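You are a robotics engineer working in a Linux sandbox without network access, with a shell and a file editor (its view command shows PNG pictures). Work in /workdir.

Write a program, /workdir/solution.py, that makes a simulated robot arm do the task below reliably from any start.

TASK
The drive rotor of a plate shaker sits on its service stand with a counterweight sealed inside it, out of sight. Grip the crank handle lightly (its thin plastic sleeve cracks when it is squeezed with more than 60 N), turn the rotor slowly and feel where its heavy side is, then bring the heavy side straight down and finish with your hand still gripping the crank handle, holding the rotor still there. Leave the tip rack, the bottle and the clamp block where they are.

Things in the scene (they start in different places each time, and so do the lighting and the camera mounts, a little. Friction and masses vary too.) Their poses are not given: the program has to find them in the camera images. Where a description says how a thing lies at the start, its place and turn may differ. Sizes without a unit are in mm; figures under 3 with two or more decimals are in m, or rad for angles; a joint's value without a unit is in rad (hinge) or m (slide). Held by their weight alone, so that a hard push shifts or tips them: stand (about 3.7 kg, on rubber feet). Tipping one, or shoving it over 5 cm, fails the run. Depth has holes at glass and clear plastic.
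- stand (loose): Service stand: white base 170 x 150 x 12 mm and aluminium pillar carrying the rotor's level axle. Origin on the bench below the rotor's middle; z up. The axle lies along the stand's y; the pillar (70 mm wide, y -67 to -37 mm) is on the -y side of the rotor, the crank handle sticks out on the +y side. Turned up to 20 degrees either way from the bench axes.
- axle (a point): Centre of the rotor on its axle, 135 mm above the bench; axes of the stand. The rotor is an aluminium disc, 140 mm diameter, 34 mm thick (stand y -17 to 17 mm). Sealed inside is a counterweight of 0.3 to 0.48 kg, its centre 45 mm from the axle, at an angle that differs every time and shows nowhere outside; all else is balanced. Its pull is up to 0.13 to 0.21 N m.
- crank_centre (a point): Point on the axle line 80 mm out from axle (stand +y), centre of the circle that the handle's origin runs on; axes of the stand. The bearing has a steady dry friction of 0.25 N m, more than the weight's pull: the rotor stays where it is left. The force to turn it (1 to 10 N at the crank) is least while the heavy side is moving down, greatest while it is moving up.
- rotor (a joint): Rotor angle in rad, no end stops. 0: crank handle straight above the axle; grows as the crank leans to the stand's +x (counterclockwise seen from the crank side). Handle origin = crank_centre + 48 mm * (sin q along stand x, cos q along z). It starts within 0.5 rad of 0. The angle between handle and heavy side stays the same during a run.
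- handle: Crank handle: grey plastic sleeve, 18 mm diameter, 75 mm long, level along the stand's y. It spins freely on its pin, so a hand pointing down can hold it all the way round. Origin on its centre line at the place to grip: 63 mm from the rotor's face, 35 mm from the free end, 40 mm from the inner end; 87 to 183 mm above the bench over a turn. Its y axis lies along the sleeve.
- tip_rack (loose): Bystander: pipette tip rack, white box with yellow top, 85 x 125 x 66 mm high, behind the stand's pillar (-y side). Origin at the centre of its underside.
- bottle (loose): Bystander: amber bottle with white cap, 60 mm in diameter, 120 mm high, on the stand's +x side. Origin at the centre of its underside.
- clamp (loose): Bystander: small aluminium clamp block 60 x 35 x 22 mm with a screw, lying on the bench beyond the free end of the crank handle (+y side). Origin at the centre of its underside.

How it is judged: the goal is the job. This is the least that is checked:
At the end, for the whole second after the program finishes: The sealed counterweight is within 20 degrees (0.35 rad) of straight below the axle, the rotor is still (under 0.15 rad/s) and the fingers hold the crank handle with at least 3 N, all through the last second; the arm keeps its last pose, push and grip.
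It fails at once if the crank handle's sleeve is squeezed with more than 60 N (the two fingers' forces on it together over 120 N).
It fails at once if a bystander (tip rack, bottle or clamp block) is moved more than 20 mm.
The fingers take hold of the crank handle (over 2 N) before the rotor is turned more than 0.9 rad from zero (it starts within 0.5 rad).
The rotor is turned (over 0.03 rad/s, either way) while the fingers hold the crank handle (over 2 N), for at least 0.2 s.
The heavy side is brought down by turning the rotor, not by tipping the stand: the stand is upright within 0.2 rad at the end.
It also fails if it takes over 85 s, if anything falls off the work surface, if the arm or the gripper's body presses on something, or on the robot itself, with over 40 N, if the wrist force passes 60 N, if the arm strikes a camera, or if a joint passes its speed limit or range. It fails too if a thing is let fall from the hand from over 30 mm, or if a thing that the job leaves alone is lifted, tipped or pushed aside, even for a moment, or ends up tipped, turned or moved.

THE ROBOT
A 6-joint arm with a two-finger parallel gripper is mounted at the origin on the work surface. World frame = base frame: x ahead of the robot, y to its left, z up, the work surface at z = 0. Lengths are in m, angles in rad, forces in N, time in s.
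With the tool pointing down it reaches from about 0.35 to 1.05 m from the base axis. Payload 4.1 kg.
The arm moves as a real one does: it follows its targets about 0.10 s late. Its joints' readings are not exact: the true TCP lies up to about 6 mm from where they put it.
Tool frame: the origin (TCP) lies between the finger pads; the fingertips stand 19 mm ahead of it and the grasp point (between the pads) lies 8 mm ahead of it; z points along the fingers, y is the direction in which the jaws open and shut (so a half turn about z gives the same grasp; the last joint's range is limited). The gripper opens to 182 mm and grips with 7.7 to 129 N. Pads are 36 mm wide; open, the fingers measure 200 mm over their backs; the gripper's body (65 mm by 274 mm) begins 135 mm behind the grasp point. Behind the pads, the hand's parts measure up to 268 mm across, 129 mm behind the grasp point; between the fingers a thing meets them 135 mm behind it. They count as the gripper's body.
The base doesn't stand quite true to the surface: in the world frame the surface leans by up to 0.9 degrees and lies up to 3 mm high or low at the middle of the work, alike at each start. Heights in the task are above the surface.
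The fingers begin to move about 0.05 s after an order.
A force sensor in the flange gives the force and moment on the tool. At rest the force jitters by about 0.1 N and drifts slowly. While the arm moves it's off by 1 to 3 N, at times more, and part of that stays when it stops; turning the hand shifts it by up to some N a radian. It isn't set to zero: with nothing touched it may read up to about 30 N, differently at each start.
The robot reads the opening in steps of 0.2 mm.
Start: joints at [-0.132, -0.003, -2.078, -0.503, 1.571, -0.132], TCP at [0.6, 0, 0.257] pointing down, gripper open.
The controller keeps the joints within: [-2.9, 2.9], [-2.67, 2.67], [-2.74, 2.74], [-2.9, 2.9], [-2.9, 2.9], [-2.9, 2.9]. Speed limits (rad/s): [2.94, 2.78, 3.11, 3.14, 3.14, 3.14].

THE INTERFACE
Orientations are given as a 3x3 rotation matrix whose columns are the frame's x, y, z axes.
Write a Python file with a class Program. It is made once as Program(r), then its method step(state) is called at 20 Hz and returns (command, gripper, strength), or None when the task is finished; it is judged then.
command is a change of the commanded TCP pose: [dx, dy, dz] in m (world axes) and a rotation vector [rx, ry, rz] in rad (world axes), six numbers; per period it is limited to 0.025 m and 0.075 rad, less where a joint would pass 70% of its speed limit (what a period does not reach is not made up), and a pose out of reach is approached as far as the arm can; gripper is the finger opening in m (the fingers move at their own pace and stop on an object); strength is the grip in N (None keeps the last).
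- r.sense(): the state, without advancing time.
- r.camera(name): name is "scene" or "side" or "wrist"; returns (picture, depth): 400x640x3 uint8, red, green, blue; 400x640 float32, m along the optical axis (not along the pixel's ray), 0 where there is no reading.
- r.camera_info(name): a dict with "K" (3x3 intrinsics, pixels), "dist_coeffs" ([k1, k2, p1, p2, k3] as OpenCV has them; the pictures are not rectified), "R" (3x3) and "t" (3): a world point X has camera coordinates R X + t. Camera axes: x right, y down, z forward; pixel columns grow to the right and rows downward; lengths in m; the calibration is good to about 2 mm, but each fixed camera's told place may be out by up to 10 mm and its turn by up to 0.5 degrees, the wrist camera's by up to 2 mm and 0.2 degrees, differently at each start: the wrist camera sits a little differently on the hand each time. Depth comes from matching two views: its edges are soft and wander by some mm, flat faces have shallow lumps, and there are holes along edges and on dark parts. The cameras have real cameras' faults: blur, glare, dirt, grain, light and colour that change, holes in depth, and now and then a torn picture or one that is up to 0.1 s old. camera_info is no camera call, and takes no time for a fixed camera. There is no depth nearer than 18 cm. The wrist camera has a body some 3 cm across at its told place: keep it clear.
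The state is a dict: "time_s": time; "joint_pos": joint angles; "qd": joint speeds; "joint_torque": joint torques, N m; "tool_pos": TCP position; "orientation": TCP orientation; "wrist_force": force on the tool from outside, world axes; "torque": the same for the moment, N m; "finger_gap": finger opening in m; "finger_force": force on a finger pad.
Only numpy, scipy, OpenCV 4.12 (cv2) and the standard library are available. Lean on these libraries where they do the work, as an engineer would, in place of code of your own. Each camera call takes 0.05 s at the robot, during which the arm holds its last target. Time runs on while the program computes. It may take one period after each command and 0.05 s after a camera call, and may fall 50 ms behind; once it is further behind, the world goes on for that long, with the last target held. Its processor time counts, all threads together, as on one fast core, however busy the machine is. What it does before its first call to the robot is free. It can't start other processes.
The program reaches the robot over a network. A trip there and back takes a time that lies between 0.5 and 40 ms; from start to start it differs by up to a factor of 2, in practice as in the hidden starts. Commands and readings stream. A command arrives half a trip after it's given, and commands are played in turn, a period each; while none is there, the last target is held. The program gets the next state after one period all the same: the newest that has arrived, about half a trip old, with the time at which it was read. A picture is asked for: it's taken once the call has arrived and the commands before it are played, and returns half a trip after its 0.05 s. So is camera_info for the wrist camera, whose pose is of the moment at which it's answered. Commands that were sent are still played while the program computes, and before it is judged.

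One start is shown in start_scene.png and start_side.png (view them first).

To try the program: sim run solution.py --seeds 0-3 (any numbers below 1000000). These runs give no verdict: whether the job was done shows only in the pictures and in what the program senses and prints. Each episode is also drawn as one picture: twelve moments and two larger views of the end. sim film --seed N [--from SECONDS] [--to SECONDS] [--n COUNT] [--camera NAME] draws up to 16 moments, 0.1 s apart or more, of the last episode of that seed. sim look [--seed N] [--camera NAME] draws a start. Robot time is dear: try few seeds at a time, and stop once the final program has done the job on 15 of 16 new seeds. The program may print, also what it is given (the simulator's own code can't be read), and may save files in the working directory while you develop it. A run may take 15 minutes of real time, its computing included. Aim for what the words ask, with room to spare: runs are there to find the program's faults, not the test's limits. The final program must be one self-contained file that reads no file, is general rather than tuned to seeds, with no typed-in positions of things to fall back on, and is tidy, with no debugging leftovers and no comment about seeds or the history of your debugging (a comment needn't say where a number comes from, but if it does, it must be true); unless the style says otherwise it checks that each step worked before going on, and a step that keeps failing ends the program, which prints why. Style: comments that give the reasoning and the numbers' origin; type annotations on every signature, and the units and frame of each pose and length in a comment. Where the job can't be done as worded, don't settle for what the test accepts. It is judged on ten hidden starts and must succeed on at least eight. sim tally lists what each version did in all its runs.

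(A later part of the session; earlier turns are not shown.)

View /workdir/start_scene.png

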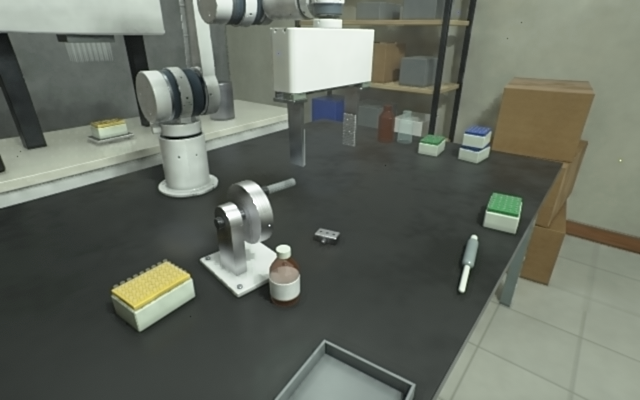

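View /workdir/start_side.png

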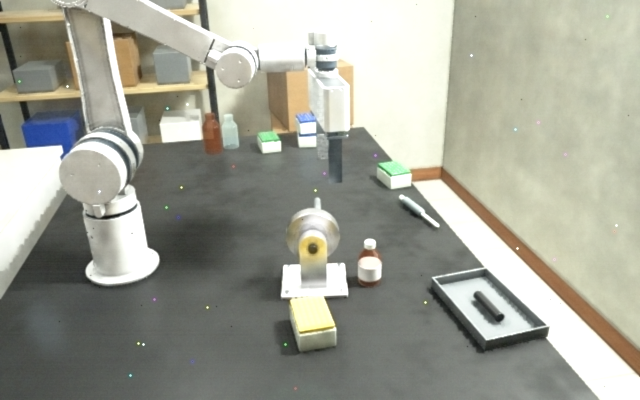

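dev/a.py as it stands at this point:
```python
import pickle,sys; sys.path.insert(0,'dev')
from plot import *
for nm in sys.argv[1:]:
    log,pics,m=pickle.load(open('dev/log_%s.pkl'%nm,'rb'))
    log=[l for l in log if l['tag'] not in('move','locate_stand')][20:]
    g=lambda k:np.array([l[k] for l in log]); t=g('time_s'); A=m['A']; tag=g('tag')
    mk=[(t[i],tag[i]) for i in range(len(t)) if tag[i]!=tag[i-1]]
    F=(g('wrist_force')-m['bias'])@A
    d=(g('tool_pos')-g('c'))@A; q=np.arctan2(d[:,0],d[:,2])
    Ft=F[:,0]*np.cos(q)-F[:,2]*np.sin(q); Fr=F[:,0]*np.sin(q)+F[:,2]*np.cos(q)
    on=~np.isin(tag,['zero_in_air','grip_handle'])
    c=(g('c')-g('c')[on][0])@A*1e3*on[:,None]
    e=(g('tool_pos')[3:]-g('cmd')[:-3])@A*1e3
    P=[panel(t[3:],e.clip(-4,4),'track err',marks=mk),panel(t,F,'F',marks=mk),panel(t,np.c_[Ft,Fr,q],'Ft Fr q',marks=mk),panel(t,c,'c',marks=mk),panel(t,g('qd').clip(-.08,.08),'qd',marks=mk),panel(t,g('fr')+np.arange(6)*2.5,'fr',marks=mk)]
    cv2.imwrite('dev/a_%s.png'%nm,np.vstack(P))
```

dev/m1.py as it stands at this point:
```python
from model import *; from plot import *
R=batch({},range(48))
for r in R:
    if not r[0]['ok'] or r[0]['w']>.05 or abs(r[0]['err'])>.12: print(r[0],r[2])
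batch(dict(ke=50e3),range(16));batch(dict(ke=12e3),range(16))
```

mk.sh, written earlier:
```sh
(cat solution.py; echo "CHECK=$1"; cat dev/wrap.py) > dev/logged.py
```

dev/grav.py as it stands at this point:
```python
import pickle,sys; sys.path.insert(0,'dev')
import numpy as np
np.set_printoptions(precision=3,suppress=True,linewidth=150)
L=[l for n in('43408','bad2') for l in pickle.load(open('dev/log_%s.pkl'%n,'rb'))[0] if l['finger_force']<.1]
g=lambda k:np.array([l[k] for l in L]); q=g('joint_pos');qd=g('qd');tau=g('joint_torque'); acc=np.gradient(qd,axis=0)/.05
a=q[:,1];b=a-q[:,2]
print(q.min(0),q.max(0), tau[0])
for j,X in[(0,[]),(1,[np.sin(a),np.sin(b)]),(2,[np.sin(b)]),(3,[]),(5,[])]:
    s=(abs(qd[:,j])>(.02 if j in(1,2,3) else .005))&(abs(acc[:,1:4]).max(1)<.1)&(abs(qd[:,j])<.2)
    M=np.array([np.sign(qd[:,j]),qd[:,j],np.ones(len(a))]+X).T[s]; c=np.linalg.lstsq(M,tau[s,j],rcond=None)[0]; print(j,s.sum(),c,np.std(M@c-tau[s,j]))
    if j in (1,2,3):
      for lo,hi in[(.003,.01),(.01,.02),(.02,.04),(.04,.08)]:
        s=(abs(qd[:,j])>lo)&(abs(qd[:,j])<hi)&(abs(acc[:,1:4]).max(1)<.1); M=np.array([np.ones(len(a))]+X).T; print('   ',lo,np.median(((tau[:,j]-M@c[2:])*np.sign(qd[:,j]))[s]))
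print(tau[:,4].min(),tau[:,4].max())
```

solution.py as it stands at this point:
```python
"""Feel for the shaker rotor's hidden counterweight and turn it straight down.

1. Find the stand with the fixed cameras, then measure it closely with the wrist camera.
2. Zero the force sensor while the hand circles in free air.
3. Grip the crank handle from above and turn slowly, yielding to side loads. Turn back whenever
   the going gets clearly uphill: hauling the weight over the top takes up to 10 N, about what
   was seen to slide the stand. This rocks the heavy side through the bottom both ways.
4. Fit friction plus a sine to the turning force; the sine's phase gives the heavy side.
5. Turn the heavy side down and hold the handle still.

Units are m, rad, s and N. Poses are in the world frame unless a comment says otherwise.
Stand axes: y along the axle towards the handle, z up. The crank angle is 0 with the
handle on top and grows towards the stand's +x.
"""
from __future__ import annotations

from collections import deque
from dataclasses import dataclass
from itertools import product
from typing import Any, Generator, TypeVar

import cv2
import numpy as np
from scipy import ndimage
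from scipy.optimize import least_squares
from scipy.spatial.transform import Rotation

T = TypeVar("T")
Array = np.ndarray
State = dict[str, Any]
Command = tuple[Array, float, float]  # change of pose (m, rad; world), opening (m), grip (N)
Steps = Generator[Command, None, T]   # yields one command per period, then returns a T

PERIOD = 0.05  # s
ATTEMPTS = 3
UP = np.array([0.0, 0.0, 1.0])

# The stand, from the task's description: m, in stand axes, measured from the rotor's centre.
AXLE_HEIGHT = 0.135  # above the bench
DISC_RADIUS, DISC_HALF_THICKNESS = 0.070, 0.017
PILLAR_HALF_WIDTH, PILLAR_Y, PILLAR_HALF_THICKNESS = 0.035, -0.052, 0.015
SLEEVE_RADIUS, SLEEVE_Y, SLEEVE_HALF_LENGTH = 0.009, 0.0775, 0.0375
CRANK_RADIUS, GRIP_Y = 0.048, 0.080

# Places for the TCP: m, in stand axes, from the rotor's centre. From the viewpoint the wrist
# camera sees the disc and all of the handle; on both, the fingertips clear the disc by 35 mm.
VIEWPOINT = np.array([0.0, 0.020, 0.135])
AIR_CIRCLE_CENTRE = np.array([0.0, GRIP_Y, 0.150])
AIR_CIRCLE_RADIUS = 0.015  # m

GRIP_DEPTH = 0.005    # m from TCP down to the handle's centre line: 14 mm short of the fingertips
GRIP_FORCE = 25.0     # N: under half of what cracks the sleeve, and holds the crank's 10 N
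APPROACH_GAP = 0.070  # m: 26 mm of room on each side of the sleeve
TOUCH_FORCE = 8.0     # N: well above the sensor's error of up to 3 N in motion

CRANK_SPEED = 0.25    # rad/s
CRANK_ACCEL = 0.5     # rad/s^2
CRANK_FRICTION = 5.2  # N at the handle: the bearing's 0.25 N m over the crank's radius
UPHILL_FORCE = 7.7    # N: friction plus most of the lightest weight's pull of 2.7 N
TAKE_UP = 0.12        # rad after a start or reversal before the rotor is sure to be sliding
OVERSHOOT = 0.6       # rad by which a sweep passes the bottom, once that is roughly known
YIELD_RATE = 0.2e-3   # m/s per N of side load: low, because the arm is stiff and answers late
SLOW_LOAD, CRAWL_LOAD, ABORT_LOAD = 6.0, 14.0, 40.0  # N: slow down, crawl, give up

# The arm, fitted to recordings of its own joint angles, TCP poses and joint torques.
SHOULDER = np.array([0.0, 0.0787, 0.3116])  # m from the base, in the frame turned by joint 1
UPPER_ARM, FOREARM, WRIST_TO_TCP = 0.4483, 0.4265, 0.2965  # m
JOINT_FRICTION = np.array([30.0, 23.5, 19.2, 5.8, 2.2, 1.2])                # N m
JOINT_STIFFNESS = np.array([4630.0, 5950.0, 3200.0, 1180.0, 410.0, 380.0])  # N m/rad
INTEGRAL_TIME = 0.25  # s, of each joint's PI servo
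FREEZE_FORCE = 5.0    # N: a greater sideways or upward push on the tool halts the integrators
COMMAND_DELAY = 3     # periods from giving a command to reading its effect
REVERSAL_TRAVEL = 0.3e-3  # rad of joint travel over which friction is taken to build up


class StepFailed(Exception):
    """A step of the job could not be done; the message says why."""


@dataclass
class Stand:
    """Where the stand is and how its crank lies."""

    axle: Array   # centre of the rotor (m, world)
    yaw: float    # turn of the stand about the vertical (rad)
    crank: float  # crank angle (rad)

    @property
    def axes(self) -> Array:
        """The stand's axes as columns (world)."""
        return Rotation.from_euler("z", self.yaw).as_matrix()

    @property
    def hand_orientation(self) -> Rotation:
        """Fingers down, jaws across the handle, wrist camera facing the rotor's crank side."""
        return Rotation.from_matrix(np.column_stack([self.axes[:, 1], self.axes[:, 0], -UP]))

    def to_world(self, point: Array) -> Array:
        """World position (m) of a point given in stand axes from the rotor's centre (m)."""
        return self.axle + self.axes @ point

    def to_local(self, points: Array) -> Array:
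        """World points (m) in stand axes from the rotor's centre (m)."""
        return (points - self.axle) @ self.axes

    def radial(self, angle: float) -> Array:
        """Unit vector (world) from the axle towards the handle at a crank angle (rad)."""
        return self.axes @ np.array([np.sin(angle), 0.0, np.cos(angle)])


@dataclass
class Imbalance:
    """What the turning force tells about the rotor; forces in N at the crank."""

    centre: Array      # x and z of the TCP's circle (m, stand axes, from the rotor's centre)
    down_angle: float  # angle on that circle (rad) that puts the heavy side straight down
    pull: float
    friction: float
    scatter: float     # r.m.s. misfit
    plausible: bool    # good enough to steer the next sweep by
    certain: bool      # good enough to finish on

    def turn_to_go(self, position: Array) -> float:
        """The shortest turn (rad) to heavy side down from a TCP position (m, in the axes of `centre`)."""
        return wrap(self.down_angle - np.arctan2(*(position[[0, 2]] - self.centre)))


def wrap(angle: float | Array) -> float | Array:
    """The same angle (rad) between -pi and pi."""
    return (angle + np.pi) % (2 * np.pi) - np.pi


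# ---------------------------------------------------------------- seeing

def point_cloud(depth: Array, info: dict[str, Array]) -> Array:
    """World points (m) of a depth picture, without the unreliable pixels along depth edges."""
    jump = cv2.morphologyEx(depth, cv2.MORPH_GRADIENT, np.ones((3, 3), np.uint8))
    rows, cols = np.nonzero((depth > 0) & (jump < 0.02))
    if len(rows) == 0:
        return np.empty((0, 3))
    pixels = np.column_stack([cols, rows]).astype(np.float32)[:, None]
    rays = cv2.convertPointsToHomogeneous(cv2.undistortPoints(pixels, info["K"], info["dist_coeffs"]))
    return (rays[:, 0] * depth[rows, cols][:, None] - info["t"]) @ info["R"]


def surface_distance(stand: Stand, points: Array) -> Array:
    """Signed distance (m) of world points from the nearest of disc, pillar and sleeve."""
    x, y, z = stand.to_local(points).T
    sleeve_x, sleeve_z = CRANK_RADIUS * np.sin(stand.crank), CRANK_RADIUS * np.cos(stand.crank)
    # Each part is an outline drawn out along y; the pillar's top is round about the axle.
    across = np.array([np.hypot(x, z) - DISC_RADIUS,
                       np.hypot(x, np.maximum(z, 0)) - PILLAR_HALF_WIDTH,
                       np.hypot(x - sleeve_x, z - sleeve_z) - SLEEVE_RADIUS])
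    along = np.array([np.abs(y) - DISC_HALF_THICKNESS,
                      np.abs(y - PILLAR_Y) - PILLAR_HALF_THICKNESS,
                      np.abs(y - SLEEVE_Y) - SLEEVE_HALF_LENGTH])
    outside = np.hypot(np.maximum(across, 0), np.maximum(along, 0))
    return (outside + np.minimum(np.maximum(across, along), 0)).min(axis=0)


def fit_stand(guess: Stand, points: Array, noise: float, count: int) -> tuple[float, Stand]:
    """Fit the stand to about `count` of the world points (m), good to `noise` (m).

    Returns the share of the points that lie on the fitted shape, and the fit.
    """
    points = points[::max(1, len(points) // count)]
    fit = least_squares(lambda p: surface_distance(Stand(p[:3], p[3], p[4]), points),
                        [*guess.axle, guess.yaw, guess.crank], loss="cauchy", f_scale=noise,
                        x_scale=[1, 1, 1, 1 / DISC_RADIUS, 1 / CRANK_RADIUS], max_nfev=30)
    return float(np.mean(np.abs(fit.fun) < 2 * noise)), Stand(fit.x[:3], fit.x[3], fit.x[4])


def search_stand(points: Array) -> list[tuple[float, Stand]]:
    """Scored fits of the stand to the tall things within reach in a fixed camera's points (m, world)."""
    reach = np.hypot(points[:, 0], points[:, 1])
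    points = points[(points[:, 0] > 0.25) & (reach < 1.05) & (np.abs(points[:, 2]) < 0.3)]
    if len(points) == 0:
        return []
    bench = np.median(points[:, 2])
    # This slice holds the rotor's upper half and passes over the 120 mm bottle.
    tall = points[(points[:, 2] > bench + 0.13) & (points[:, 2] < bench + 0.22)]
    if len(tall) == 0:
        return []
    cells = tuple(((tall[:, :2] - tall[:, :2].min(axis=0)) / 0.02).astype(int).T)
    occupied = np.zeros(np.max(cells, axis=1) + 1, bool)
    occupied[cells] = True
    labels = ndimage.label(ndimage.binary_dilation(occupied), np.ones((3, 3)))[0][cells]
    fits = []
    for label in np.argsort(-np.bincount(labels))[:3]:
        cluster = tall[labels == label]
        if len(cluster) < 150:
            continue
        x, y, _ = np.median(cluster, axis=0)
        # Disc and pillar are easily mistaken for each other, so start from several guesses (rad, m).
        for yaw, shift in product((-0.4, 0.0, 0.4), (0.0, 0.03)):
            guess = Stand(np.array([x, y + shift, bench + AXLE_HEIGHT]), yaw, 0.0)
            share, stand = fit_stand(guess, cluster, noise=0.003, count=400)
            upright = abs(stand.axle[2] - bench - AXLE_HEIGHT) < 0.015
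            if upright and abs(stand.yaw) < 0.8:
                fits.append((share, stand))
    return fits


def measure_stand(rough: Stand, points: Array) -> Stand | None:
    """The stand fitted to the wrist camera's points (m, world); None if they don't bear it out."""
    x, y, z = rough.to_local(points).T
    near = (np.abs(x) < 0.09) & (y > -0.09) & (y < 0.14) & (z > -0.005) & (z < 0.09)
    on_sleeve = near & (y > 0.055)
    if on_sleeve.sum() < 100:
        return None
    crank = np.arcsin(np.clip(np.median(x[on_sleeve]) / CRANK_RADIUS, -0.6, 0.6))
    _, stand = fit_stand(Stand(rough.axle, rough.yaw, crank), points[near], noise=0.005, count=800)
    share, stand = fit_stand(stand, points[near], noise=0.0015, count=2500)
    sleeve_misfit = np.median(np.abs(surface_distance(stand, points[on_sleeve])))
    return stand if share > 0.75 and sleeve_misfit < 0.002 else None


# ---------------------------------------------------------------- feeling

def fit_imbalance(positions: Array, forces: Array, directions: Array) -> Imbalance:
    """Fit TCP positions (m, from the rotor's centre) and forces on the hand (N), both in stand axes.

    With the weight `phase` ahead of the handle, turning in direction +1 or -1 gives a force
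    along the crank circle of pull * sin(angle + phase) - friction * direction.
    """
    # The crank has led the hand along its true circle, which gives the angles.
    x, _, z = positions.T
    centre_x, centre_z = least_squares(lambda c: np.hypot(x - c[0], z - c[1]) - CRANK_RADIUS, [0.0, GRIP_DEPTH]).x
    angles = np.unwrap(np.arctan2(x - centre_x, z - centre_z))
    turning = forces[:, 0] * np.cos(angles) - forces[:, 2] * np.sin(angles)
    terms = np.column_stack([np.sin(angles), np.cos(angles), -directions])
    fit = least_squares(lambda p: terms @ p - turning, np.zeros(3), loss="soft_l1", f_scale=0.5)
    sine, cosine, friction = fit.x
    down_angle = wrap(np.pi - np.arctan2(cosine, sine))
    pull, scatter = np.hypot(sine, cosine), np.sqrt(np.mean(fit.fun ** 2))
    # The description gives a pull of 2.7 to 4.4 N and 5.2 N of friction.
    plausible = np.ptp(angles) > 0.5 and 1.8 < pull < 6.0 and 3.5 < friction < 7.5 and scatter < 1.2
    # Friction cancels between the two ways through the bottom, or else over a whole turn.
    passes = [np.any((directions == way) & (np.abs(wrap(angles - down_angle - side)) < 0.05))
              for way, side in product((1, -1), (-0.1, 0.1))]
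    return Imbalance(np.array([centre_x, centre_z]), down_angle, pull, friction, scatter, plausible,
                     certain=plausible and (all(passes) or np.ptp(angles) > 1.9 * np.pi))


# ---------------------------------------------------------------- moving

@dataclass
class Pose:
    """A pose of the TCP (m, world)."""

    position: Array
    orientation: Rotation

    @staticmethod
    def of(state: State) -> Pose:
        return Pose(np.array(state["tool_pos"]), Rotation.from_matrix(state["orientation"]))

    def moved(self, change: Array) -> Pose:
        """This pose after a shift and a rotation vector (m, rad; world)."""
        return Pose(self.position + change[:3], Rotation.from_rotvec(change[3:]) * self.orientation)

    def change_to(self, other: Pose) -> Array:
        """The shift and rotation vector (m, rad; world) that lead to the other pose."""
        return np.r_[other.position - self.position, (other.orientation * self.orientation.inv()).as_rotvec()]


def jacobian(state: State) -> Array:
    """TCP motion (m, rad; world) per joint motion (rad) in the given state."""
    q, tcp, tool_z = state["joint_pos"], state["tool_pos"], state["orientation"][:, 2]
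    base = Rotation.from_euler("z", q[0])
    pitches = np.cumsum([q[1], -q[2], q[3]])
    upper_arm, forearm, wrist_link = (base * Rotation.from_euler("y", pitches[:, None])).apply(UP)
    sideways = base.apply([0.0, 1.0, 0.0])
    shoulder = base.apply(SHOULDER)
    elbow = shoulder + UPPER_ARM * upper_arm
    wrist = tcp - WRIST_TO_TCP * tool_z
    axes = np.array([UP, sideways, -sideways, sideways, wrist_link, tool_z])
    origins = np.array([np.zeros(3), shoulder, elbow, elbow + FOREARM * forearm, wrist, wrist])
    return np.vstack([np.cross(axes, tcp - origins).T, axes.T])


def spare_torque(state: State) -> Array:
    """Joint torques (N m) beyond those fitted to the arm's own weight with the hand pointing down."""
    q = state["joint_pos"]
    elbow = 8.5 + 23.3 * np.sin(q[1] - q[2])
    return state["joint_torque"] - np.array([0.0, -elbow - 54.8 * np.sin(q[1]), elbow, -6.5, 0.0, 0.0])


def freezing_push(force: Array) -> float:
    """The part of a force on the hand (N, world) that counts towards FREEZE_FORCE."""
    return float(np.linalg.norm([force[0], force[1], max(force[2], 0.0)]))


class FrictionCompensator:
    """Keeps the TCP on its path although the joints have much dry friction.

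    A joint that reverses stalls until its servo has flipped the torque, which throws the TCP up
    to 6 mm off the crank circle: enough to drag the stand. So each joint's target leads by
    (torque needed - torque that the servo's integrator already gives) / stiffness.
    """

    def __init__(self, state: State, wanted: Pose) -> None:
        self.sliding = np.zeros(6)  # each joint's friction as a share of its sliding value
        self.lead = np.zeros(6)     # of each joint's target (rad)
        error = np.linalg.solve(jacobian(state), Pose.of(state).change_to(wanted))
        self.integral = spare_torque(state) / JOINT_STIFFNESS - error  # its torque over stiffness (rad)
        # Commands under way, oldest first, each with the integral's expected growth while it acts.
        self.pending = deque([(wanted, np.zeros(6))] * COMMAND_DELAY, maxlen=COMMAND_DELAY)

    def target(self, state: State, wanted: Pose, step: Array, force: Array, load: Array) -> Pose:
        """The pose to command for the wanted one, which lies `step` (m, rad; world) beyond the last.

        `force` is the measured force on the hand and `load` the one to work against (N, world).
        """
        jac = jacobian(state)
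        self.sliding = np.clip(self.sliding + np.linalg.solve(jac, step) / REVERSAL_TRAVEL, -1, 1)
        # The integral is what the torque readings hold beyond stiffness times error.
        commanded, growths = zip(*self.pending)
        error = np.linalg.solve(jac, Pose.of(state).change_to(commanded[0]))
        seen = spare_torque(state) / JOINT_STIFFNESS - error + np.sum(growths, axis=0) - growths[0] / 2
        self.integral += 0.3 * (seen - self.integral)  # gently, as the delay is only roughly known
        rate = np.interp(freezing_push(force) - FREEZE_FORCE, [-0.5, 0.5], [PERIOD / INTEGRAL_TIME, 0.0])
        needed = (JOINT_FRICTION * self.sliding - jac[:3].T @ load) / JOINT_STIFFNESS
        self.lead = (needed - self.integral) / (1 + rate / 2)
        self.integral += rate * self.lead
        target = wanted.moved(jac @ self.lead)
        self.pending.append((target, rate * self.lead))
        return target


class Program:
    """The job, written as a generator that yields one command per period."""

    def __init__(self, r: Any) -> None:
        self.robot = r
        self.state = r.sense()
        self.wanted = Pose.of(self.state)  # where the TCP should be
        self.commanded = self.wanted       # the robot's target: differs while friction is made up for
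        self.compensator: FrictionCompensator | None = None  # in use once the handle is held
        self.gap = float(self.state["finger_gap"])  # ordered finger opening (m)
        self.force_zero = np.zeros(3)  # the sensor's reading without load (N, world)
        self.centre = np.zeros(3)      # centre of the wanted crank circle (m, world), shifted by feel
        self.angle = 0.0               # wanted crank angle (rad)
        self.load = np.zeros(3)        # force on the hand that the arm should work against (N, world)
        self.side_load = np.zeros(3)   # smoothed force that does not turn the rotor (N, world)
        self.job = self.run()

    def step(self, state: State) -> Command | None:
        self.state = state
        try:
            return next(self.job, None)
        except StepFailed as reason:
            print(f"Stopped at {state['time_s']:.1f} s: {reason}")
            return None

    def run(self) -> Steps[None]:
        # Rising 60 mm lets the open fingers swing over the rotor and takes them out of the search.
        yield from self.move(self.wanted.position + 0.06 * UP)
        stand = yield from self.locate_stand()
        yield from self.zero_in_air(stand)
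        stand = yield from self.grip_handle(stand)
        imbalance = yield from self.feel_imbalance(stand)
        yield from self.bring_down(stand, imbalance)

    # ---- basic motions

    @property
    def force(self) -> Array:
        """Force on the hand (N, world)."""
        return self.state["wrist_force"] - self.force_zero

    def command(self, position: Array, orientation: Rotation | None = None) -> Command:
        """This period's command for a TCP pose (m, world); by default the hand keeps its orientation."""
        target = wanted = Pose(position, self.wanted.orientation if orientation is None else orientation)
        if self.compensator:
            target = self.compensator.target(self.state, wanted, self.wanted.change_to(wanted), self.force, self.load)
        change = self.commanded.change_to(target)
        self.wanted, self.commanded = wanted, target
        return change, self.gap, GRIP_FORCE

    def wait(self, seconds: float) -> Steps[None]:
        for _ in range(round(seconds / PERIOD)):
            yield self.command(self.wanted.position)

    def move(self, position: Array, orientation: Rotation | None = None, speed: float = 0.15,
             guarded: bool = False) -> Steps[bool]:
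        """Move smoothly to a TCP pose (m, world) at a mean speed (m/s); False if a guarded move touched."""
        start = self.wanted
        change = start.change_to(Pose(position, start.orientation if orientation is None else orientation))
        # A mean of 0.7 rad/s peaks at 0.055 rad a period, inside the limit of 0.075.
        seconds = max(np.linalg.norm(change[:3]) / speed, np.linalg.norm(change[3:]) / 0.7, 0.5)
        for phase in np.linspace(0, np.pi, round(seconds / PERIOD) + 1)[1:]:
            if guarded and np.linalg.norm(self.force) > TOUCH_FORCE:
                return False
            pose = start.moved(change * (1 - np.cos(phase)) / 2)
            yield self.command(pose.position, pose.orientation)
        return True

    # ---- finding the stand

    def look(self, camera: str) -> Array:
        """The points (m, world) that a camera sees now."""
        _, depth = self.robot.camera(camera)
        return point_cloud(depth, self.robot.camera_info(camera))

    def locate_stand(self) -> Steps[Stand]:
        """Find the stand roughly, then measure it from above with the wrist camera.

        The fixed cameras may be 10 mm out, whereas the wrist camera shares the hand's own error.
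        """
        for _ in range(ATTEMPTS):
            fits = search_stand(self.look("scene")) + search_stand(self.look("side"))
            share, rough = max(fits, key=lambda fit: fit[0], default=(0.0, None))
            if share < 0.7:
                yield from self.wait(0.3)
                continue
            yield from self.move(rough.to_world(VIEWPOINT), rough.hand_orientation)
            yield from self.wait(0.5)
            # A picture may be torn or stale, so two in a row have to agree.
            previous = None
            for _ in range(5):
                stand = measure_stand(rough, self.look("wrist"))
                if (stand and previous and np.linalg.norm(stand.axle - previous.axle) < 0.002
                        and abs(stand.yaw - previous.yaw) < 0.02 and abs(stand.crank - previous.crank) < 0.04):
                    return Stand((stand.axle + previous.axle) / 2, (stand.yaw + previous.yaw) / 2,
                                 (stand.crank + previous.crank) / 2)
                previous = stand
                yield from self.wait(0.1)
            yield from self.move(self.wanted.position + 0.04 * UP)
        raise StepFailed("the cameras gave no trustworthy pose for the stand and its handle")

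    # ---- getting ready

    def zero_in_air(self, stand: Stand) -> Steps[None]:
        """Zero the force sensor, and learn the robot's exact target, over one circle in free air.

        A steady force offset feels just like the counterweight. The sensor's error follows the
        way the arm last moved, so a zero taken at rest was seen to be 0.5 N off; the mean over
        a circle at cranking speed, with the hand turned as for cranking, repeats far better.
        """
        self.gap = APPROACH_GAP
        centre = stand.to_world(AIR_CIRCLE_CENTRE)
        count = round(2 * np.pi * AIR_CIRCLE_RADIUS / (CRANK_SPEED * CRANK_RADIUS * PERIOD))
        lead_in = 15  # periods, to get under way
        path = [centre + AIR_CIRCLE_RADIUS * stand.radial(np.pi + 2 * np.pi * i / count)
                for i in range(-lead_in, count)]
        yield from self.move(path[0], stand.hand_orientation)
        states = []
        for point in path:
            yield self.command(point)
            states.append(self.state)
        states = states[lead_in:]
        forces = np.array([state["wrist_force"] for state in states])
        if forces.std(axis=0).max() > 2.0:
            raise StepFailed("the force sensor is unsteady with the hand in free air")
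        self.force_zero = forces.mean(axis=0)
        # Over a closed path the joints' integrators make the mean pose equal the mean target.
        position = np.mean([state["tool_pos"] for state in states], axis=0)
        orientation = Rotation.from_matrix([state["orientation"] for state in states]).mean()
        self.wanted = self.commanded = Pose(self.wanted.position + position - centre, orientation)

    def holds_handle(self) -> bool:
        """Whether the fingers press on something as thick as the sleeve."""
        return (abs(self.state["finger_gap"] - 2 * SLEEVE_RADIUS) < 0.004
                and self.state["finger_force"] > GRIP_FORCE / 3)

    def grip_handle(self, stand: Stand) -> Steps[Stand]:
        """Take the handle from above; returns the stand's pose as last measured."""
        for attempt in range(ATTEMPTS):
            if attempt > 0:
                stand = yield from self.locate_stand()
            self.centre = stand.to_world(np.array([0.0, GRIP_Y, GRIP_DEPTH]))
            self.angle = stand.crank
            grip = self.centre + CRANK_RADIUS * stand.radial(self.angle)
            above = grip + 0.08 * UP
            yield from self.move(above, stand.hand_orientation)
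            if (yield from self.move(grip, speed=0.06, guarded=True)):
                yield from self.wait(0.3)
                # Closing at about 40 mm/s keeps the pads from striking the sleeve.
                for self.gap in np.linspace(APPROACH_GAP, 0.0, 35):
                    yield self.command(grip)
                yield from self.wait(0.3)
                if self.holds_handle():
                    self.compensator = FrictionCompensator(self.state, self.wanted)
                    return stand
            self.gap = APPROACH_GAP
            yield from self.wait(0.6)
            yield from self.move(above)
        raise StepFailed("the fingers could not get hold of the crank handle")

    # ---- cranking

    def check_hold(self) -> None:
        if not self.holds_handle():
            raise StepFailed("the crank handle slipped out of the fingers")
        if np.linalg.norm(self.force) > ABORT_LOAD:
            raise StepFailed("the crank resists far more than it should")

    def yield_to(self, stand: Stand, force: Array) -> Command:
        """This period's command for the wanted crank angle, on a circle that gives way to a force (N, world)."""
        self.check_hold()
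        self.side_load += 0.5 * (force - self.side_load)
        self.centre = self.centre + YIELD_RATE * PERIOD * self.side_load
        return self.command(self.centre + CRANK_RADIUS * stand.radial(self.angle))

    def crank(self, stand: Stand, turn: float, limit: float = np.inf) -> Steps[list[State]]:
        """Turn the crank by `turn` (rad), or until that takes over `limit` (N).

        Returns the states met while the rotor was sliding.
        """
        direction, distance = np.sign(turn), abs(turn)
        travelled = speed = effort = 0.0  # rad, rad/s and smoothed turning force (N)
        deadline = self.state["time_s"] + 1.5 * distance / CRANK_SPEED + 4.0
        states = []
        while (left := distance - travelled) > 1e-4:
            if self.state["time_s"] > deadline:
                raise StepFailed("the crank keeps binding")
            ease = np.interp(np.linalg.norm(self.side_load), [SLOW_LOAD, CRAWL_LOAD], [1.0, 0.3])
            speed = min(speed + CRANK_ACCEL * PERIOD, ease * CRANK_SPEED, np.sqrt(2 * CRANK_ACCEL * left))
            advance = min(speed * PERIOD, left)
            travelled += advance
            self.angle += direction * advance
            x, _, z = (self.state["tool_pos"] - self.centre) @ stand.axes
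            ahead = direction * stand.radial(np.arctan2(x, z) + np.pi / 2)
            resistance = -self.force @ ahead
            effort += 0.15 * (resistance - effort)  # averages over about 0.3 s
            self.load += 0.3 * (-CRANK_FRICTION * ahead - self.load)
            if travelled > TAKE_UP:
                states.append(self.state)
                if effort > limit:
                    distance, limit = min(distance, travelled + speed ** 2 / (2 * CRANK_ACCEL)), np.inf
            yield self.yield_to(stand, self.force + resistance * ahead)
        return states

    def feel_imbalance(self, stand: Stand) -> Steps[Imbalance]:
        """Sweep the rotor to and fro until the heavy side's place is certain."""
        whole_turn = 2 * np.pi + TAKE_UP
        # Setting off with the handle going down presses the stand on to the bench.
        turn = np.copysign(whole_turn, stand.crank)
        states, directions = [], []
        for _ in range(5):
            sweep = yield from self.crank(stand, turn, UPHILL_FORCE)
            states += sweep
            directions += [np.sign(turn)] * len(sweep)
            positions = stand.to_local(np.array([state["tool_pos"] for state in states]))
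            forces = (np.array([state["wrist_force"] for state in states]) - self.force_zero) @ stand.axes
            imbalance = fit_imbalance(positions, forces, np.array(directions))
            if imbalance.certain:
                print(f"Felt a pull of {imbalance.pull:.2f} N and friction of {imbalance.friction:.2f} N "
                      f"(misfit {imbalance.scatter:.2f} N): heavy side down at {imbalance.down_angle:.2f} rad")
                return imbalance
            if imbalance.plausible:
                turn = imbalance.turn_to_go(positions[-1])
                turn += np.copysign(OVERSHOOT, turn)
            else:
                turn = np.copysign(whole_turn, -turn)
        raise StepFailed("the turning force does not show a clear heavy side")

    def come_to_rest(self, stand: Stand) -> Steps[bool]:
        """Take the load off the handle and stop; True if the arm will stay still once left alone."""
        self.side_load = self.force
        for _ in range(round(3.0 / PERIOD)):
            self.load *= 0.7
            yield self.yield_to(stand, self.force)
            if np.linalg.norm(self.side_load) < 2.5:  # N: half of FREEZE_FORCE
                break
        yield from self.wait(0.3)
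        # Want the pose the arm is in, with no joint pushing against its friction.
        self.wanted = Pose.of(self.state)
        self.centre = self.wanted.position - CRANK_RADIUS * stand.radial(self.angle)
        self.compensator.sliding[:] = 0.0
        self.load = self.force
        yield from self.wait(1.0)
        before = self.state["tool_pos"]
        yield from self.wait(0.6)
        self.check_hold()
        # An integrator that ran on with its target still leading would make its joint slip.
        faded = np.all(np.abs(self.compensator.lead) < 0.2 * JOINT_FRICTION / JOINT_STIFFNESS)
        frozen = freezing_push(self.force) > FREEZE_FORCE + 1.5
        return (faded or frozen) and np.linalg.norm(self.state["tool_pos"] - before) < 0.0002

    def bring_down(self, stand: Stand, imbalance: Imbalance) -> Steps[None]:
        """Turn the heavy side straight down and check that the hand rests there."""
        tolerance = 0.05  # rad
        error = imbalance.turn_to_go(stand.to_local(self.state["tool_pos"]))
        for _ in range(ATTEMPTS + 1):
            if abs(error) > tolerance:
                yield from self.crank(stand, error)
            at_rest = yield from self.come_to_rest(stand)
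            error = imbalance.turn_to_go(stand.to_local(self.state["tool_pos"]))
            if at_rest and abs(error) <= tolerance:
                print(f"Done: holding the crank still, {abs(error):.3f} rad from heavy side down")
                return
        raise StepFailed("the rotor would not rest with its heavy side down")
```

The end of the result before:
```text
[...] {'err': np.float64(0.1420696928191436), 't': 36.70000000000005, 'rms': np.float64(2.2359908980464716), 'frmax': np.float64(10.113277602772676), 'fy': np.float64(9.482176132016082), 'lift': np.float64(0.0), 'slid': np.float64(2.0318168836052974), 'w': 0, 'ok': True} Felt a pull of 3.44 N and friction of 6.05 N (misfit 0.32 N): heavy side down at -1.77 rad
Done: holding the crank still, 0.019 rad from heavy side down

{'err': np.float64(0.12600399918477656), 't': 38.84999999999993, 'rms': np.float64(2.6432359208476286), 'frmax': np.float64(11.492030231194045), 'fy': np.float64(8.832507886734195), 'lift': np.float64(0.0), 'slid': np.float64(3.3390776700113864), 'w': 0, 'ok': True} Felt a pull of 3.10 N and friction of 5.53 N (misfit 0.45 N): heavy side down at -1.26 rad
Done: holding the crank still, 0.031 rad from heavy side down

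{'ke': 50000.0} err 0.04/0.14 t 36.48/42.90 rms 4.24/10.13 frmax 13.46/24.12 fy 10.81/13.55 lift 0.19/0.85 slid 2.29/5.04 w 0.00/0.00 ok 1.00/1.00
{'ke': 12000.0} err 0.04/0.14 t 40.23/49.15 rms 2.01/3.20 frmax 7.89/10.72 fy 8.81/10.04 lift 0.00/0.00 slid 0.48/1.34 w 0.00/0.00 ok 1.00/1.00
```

```bash
cd /workdir; sh dev/mk.sh 0; sim run dev/logged.py --seeds 1-3; python3 dev/a.py 144822 7289 43408
```

View /workdir/dev/a_144822.png

View /workdir/dev/a_7289.png

```text
seed 1: ran (48.89 s, 0.44 s of it while the program computed)
  peaks (forces smoothed over 0.04 s; joint_speed as a share of its limit): {'wrist_N': 13.22, 'joint_speed': 0.33}
  printed:
    43408
    Stand(axle=array([0.59884867, 0.04155173, 0.12965031]), yaw=np.float64(0.21927353313310993), crank=np.float64(-0.3351743019009388))
    Felt a pull of 3.11 N and friction of 5.49 N (misfit 0.30 N): heavy side down at -2.73 rad
    Done: holding the crank still, 0.014 rad from heavy side down
seed 2: ran (46.53 s, 0.46 s of it while the program computed)
  peaks (forces smoothed over 0.04 s; joint_speed as a share of its limit): {'wrist_N': 12.93, 'joint_speed': 0.38}
  printed:
    144822
    Stand(axle=array([ 0.4789865 , -0.0595438 ,  0.12826761]), yaw=np.float64(0.022376545576254504), crank=np.float64(0.43903781357258354))
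    Felt a pull of 3.47 N and friction of 5.65 N (misfit 0.33 N): heavy side down at 2.36 rad
    Done: holding the crank still, 0.025 rad from heavy side down
seed 3: ran (51.86 s, 0.49 s of it while the program computed)
  peaks (forces smoothed over 0.04 s; joint_speed as a share of its limit): {'wrist_N': 26.8, 'joint_speed': 0.34}
  printed:
    7289
    Stand(axle=array([0.4571638 , 0.01631298, 0.12940587]), yaw=np.float64(0.30430742351742723), crank=np.float64(-0.1982711112928649))
    Felt a pull of 3.90 N and friction of 5.55 N (misfit 0.32 N): heavy side down at 2.45 rad
    Done: holding the crank still, 0.002 rad from heavy side down
seed 1 drawn, picture: /workdir/pics/film_10_1.png
seed 2 drawn, picture: /workdir/pics/film_10_2.png
seed 3 drawn, picture: /workdir/pics/film_10_3.png
3 run
```

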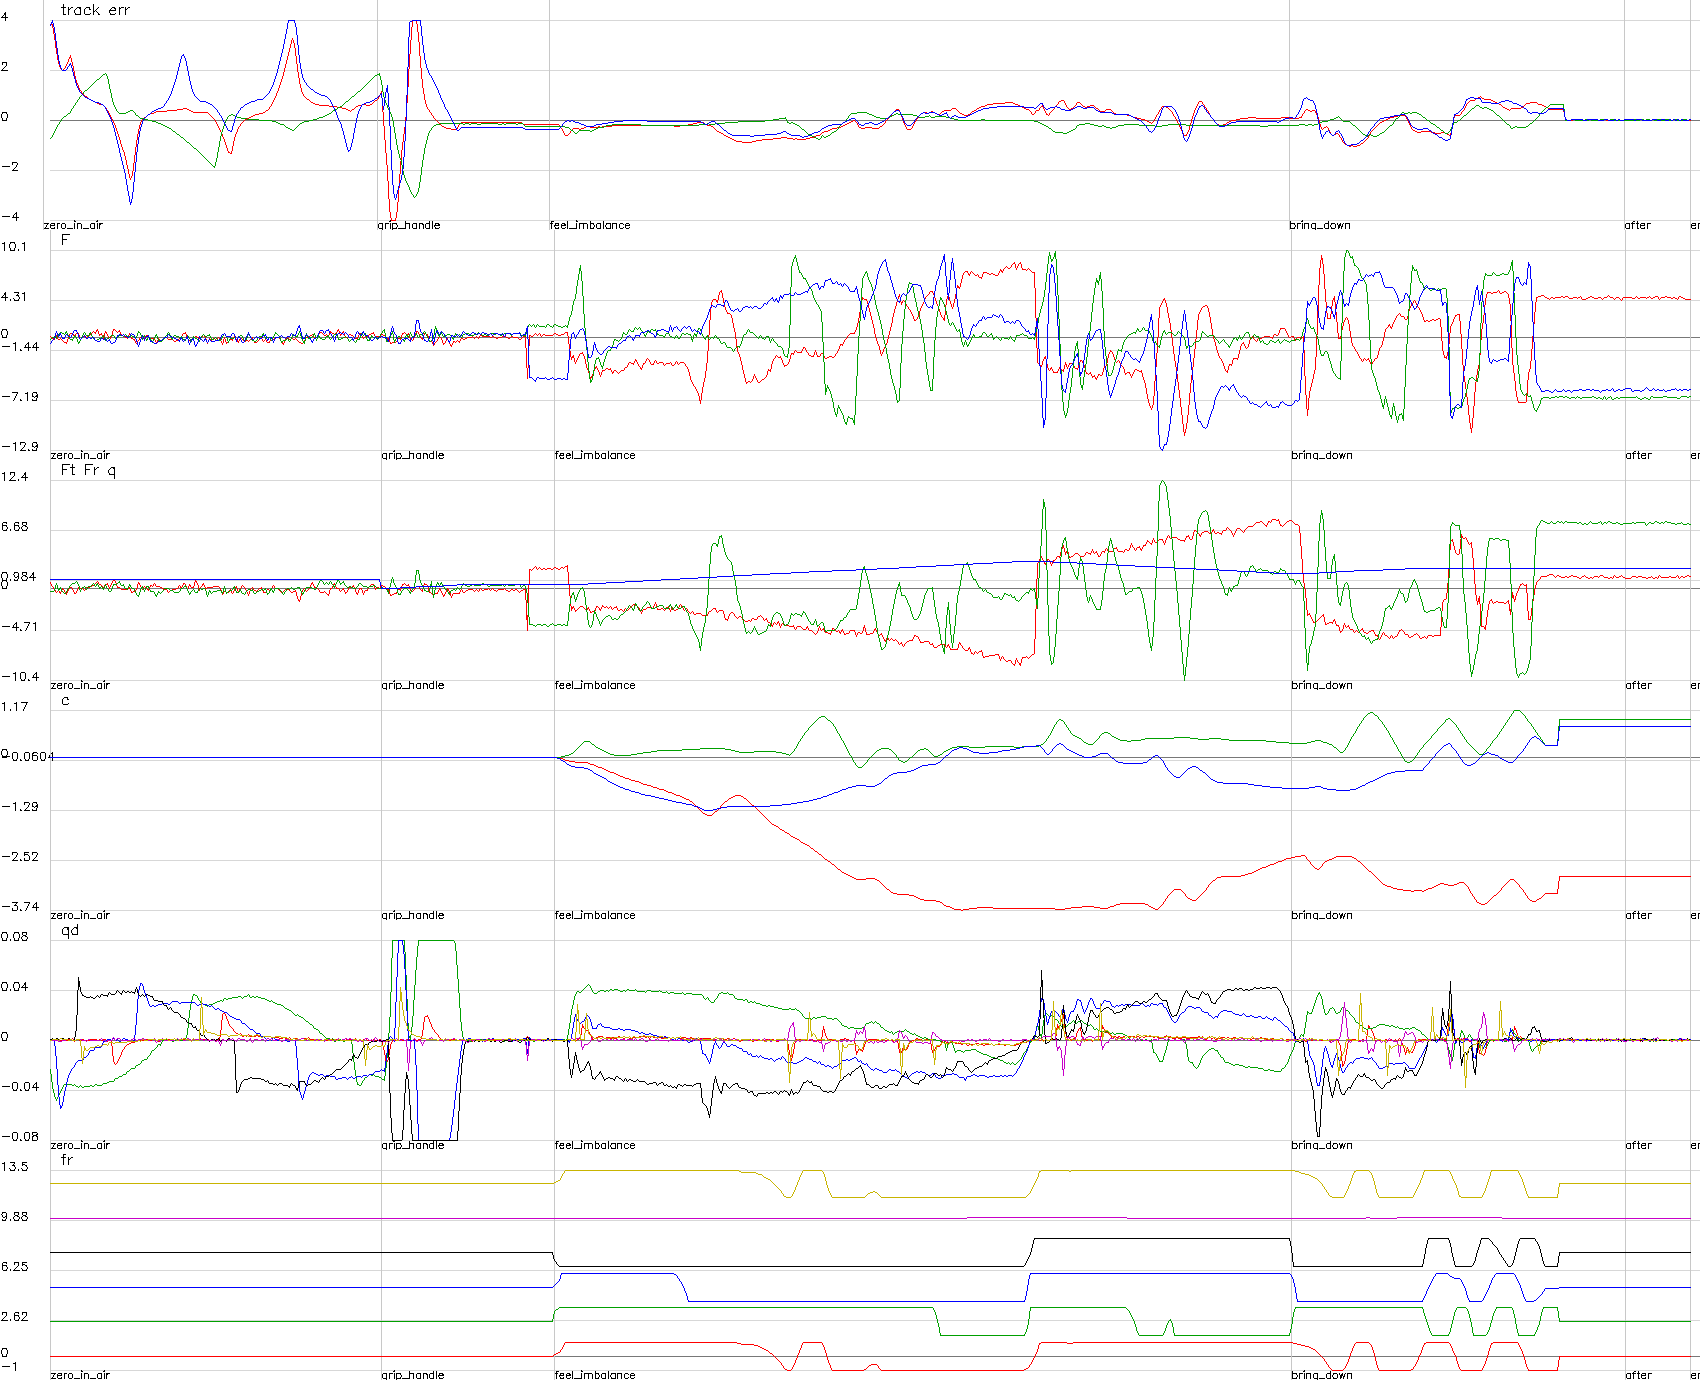

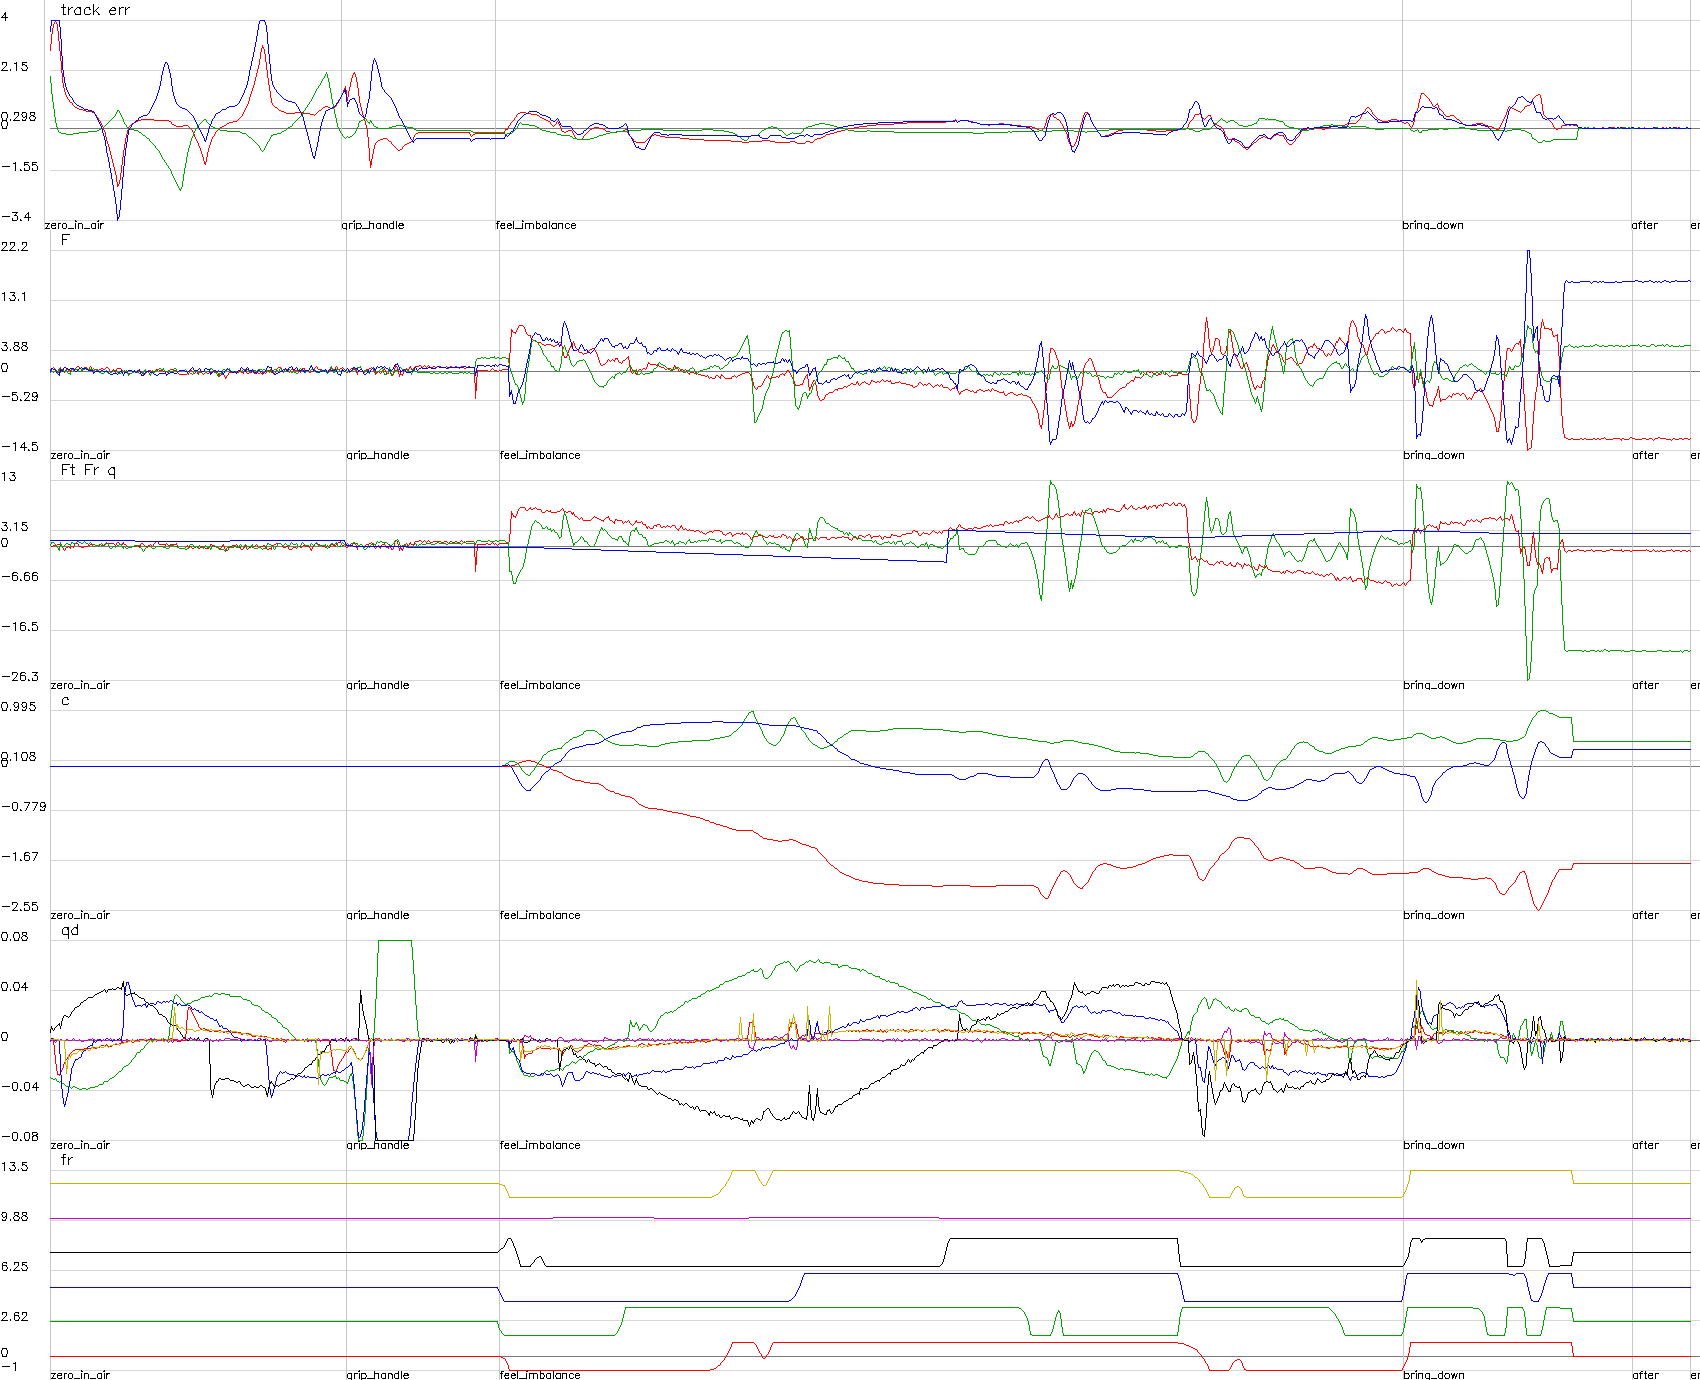

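```bash
cd /workdir; cat > dev/chk.py <<'E'
import pickle,sys; sys.path.insert(0,'.')
import numpy as np, solution as S
np.set_printoptions(precision=2,suppress=True,linewidth=170)
for nm in sys.argv[1:]:
    log,pics,m=pickle.load(open('dev/log_%s.pkl'%nm,'rb')); A=m['A']
    g=lambda k:np.array([l[k] for l in log]); tag=g('tag'); sub=g('sub'); t=g('time_s')
    air=np.nonzero(tag=='zero_in_air')[0][-150:]
    F=(g('wrist_force')-m['bias'])@A; M=(g('torque')-g('torque')[air].mean(0))@A
    P=(g('tool_pos')-m['stand'][0])@A; ang=g('ang'); d=np.sign(np.gradient(ang)); ok=np.zeros(len(t),bool); tr=0
    for i in range(1,len(t)):
        tr=tr+abs(ang[i]-ang[i-1]) if d[i]==d[i-1] and sub[i]=='crank' else 0; ok[i]=tr>.12
    fe=ok&(tag=='feel_imbalance')
    c=np.linalg.lstsq(np.c_[M[ok,1],np.ones(ok.sum())],F[ok,0],rcond=None)[0]
    F2=F.copy(); F2[:,0]=M[:,1]*c[0]
    r=[S.fit_imbalance(P[s],f[s],d[s]) for s,f in[(fe,F),(fe,F2),(ok,F),(ok,F2)]]
    i=r[1]; q=np.arctan2(P[:,0]-i.centre[0],P[:,2]-i.centre[1]); Ft=F2[:,0]*np.cos(q)-F2[:,2]*np.sin(q); Fr=F2[:,0]*np.sin(q)+F2[:,2]*np.cos(q)
    k=np.linalg.lstsq(np.c_[np.sin(q),np.cos(q),-d,Fr][ok],Ft[ok],rcond=None)[0]
    end=(tag=='after'); qe=q[-1]
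    pk=np.nonzero(g('finger_force')>2)[0]
    print(nm,'end-vs-estimates',np.array([S.wrap(qe-x.down_angle) for x in r]+[S.wrap(qe-np.pi+np.arctan2(k[1],k[0]))]),'L %.3f xoff %.2f'%(1/c[0],c[1]),'dFr %.3f'%k[3],'pull',np.array([x.pull for x in r[:2]]),'sc %.2f'%r[1].scatter,
      '\n     Fend',F[-20:].mean(0),'end travel mm %.3f'%(np.ptp(P[end],axis=0).max()*1e3),'qd %.4f'%abs(g('qd')[end]).max(),'ff',np.array([g('finger_force').max(),g('finger_force')[pk[0]+2:].min()]),'lift %.1f'%-F[pk[0]:,2].min(),'Fh %.1f'%np.hypot(F[pk[0]:,0],F[pk[0]:,1]).max(),'c',i.centre*1e3,'q0 %.2f qend %.2f'%(m['stand'][2],qe))
E
python3 dev/chk.py 43408 144822 7289
python3 - <<'E'
s=open('/workdir/solution.py').read()
def rep(a,b):
    global s
    assert s.count(a)==1,a
    s=s.replace(a,b)
def between(a,b,new):
    global s
    i=s.index(a); j=s.index(b,i) if b else len(s)
    s=s[:i]+new+s[j:]
between("    def yield_to(","    def crank(","")
rep('''        travelled = speed = effort = 0.0  # rad, rad/s and smoothed turning force (N)
''','''        travelled = speed = effort = 0.0  # rad, rad/s and smoothed turning force (N)
        side_load = np.zeros(3)           # smoothed force that does not turn the rotor (N, world)
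''')
rep('''                raise StepFailed("the crank keeps binding")
''','''                raise StepFailed("the crank keeps binding")
            self.check_hold()
''')
rep("np.linalg.norm(self.side_load), [SLOW","np.linalg.norm(side_load), [SLOW")
rep('''            self.load += 0.3''','''            side_load += 0.5 * (self.force + resistance * ahead - side_load)
            self.centre += YIELD_RATE * PERIOD * side_load
            self.load += 0.3''')
rep("yield self.yield_to(stand, self.force + resistance * ahead)","yield self.command(self.centre + CRANK_RADIUS * stand.radial(self.angle))")
rep("        self.side_load = np.zeros(3)   # smoothed force that does not turn the rotor (N, world)\n","")
between("    def come_to_rest(",None,'''    def come_to_rest(self, stand: Stand) -> Steps[bool]:
        """Stop so that no joint slips once the arm is left alone; True if it is still and lightly loaded."""
        yield from self.wait(0.3)
        # Want the pose the arm is in, with no joint pushing against its friction.
        self.wanted = Pose.of(self.state)
        self.centre = self.wanted.position - CRANK_RADIUS * stand.radial(self.angle)
        self.compensator.sliding[:] = 0.0
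        self.load = self.force
        yield from self.wait(4 * INTEGRAL_TIME)
        before = self.state["tool_pos"]
        yield from self.wait(1.0)
        self.check_hold()
        return np.linalg.norm(self.state["tool_pos"] - before) < 0.0002 and np.linalg.norm(self.force) < CRAWL_LOAD

    def bring_down(self, stand: Stand, imbalance: Imbalance) -> Steps[None]:
        """Turn the heavy side straight down and check that the hand rests there."""
        def turn_to_go() -> float:
            return imbalance.turn_to_go(stand.to_local(self.state["tool_pos"]))

        for attempt in range(ATTEMPTS + 1):
            if attempt > 0:  # back off, to either side in turn, and come in afresh
                yield from self.crank(stand, 0.2 * (-1) ** attempt)
            yield from self.wait(COMMAND_DELAY * PERIOD)
            yield from self.crank(stand, turn_to_go())
            if (yield from self.come_to_rest(stand)) and abs(turn_to_go()) < 0.06:
                print(f"Done: holding the crank still, {abs(turn_to_go()):.3f} rad from the felt bottom")
                return
        raise StepFailed("the rotor would not rest with its heavy side down")
''')
open('/workdir/solution.py','w').write(s)
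E
python3 dev/m1.py
```

```text
43408 end-vs-estimates [ 0.01  0.    0.01 -0.   -0.  ] L -0.262 xoff 0.03 dFr 0.003 pull [3.1  3.12] sc 0.20 
     Fend [-3.92 -4.53  4.51] end travel mm 0.006 qd 0.0017 ff [24.99 24.99] lift 6.8 Fh 11.1 c [1.36 5.58] q0 -0.34 qend -2.72
144822 end-vs-estimates [-0.02 -0.   -0.03 -0.   -0.  ] L -0.259 xoff -0.06 dFr -0.007 pull [3.47 3.46] sc 0.25 
     Fend [ 4.54 -6.88 -6.04] end travel mm 0.006 qd 0.0016 ff [25.   24.97] lift 12.9 Fh 11.9 c [-2.11  5.78] q0 0.44 qend 2.34
7289 end-vs-estimates [ 0.   -0.02 -0.   -0.02 -0.02] L -0.261 xoff 0.11 dFr -0.022 pull [3.91 3.89] sc 0.25 
     Fend [-12.45   4.65  16.47] end travel mm 0.005 qd 0.0021 ff [25.03 25.  ] lift 13.5 Fh 16.7 c [-1.5   4.97] q0 -0.20 qend 2.45
{} err 0.04/0.14 t 37.48/48.80 rms 2.52/4.54 frmax 11.14/16.76 fy 9.85/11.45 lift 0.05/0.50 slid 1.23/3.53 w 0.00/0.00 ok 1.00/1.00
{'err': np.float64(0.137636179796222), 't': 34.25000000000019, 'rms': np.float64(1.8274599568426875), 'frmax': np.float64(9.983638543808167), 'fy': np.float64(10.699008203445496), 'lift': np.float64(0.0), 'slid': np.float64(1.7433897340103142), 'w': 0, 'ok': True} Felt a pull of 3.42 N and friction of 6.04 N (misfit 0.32 N): heavy side down at -1.77 rad
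Done: holding the crank still, 0.011 rad from the felt bottom

{'ke': 50000.0} err 0.03/0.14 t 34.94/45.90 rms 3.49/5.06 frmax 12.57/15.19 fy 10.96/13.89 lift 0.16/0.85 slid 2.07/4.76 w 0.00/0.00 ok 1.00/1.00
{'ke': 12000.0} err 0.04/0.14 t 38.38/45.75 rms 1.79/2.52 frmax 7.52/10.72 fy 8.35/9.54 lift 0.00/0.00 slid 0.46/1.34 w 0.00/0.00 ok 1.00/1.00
```

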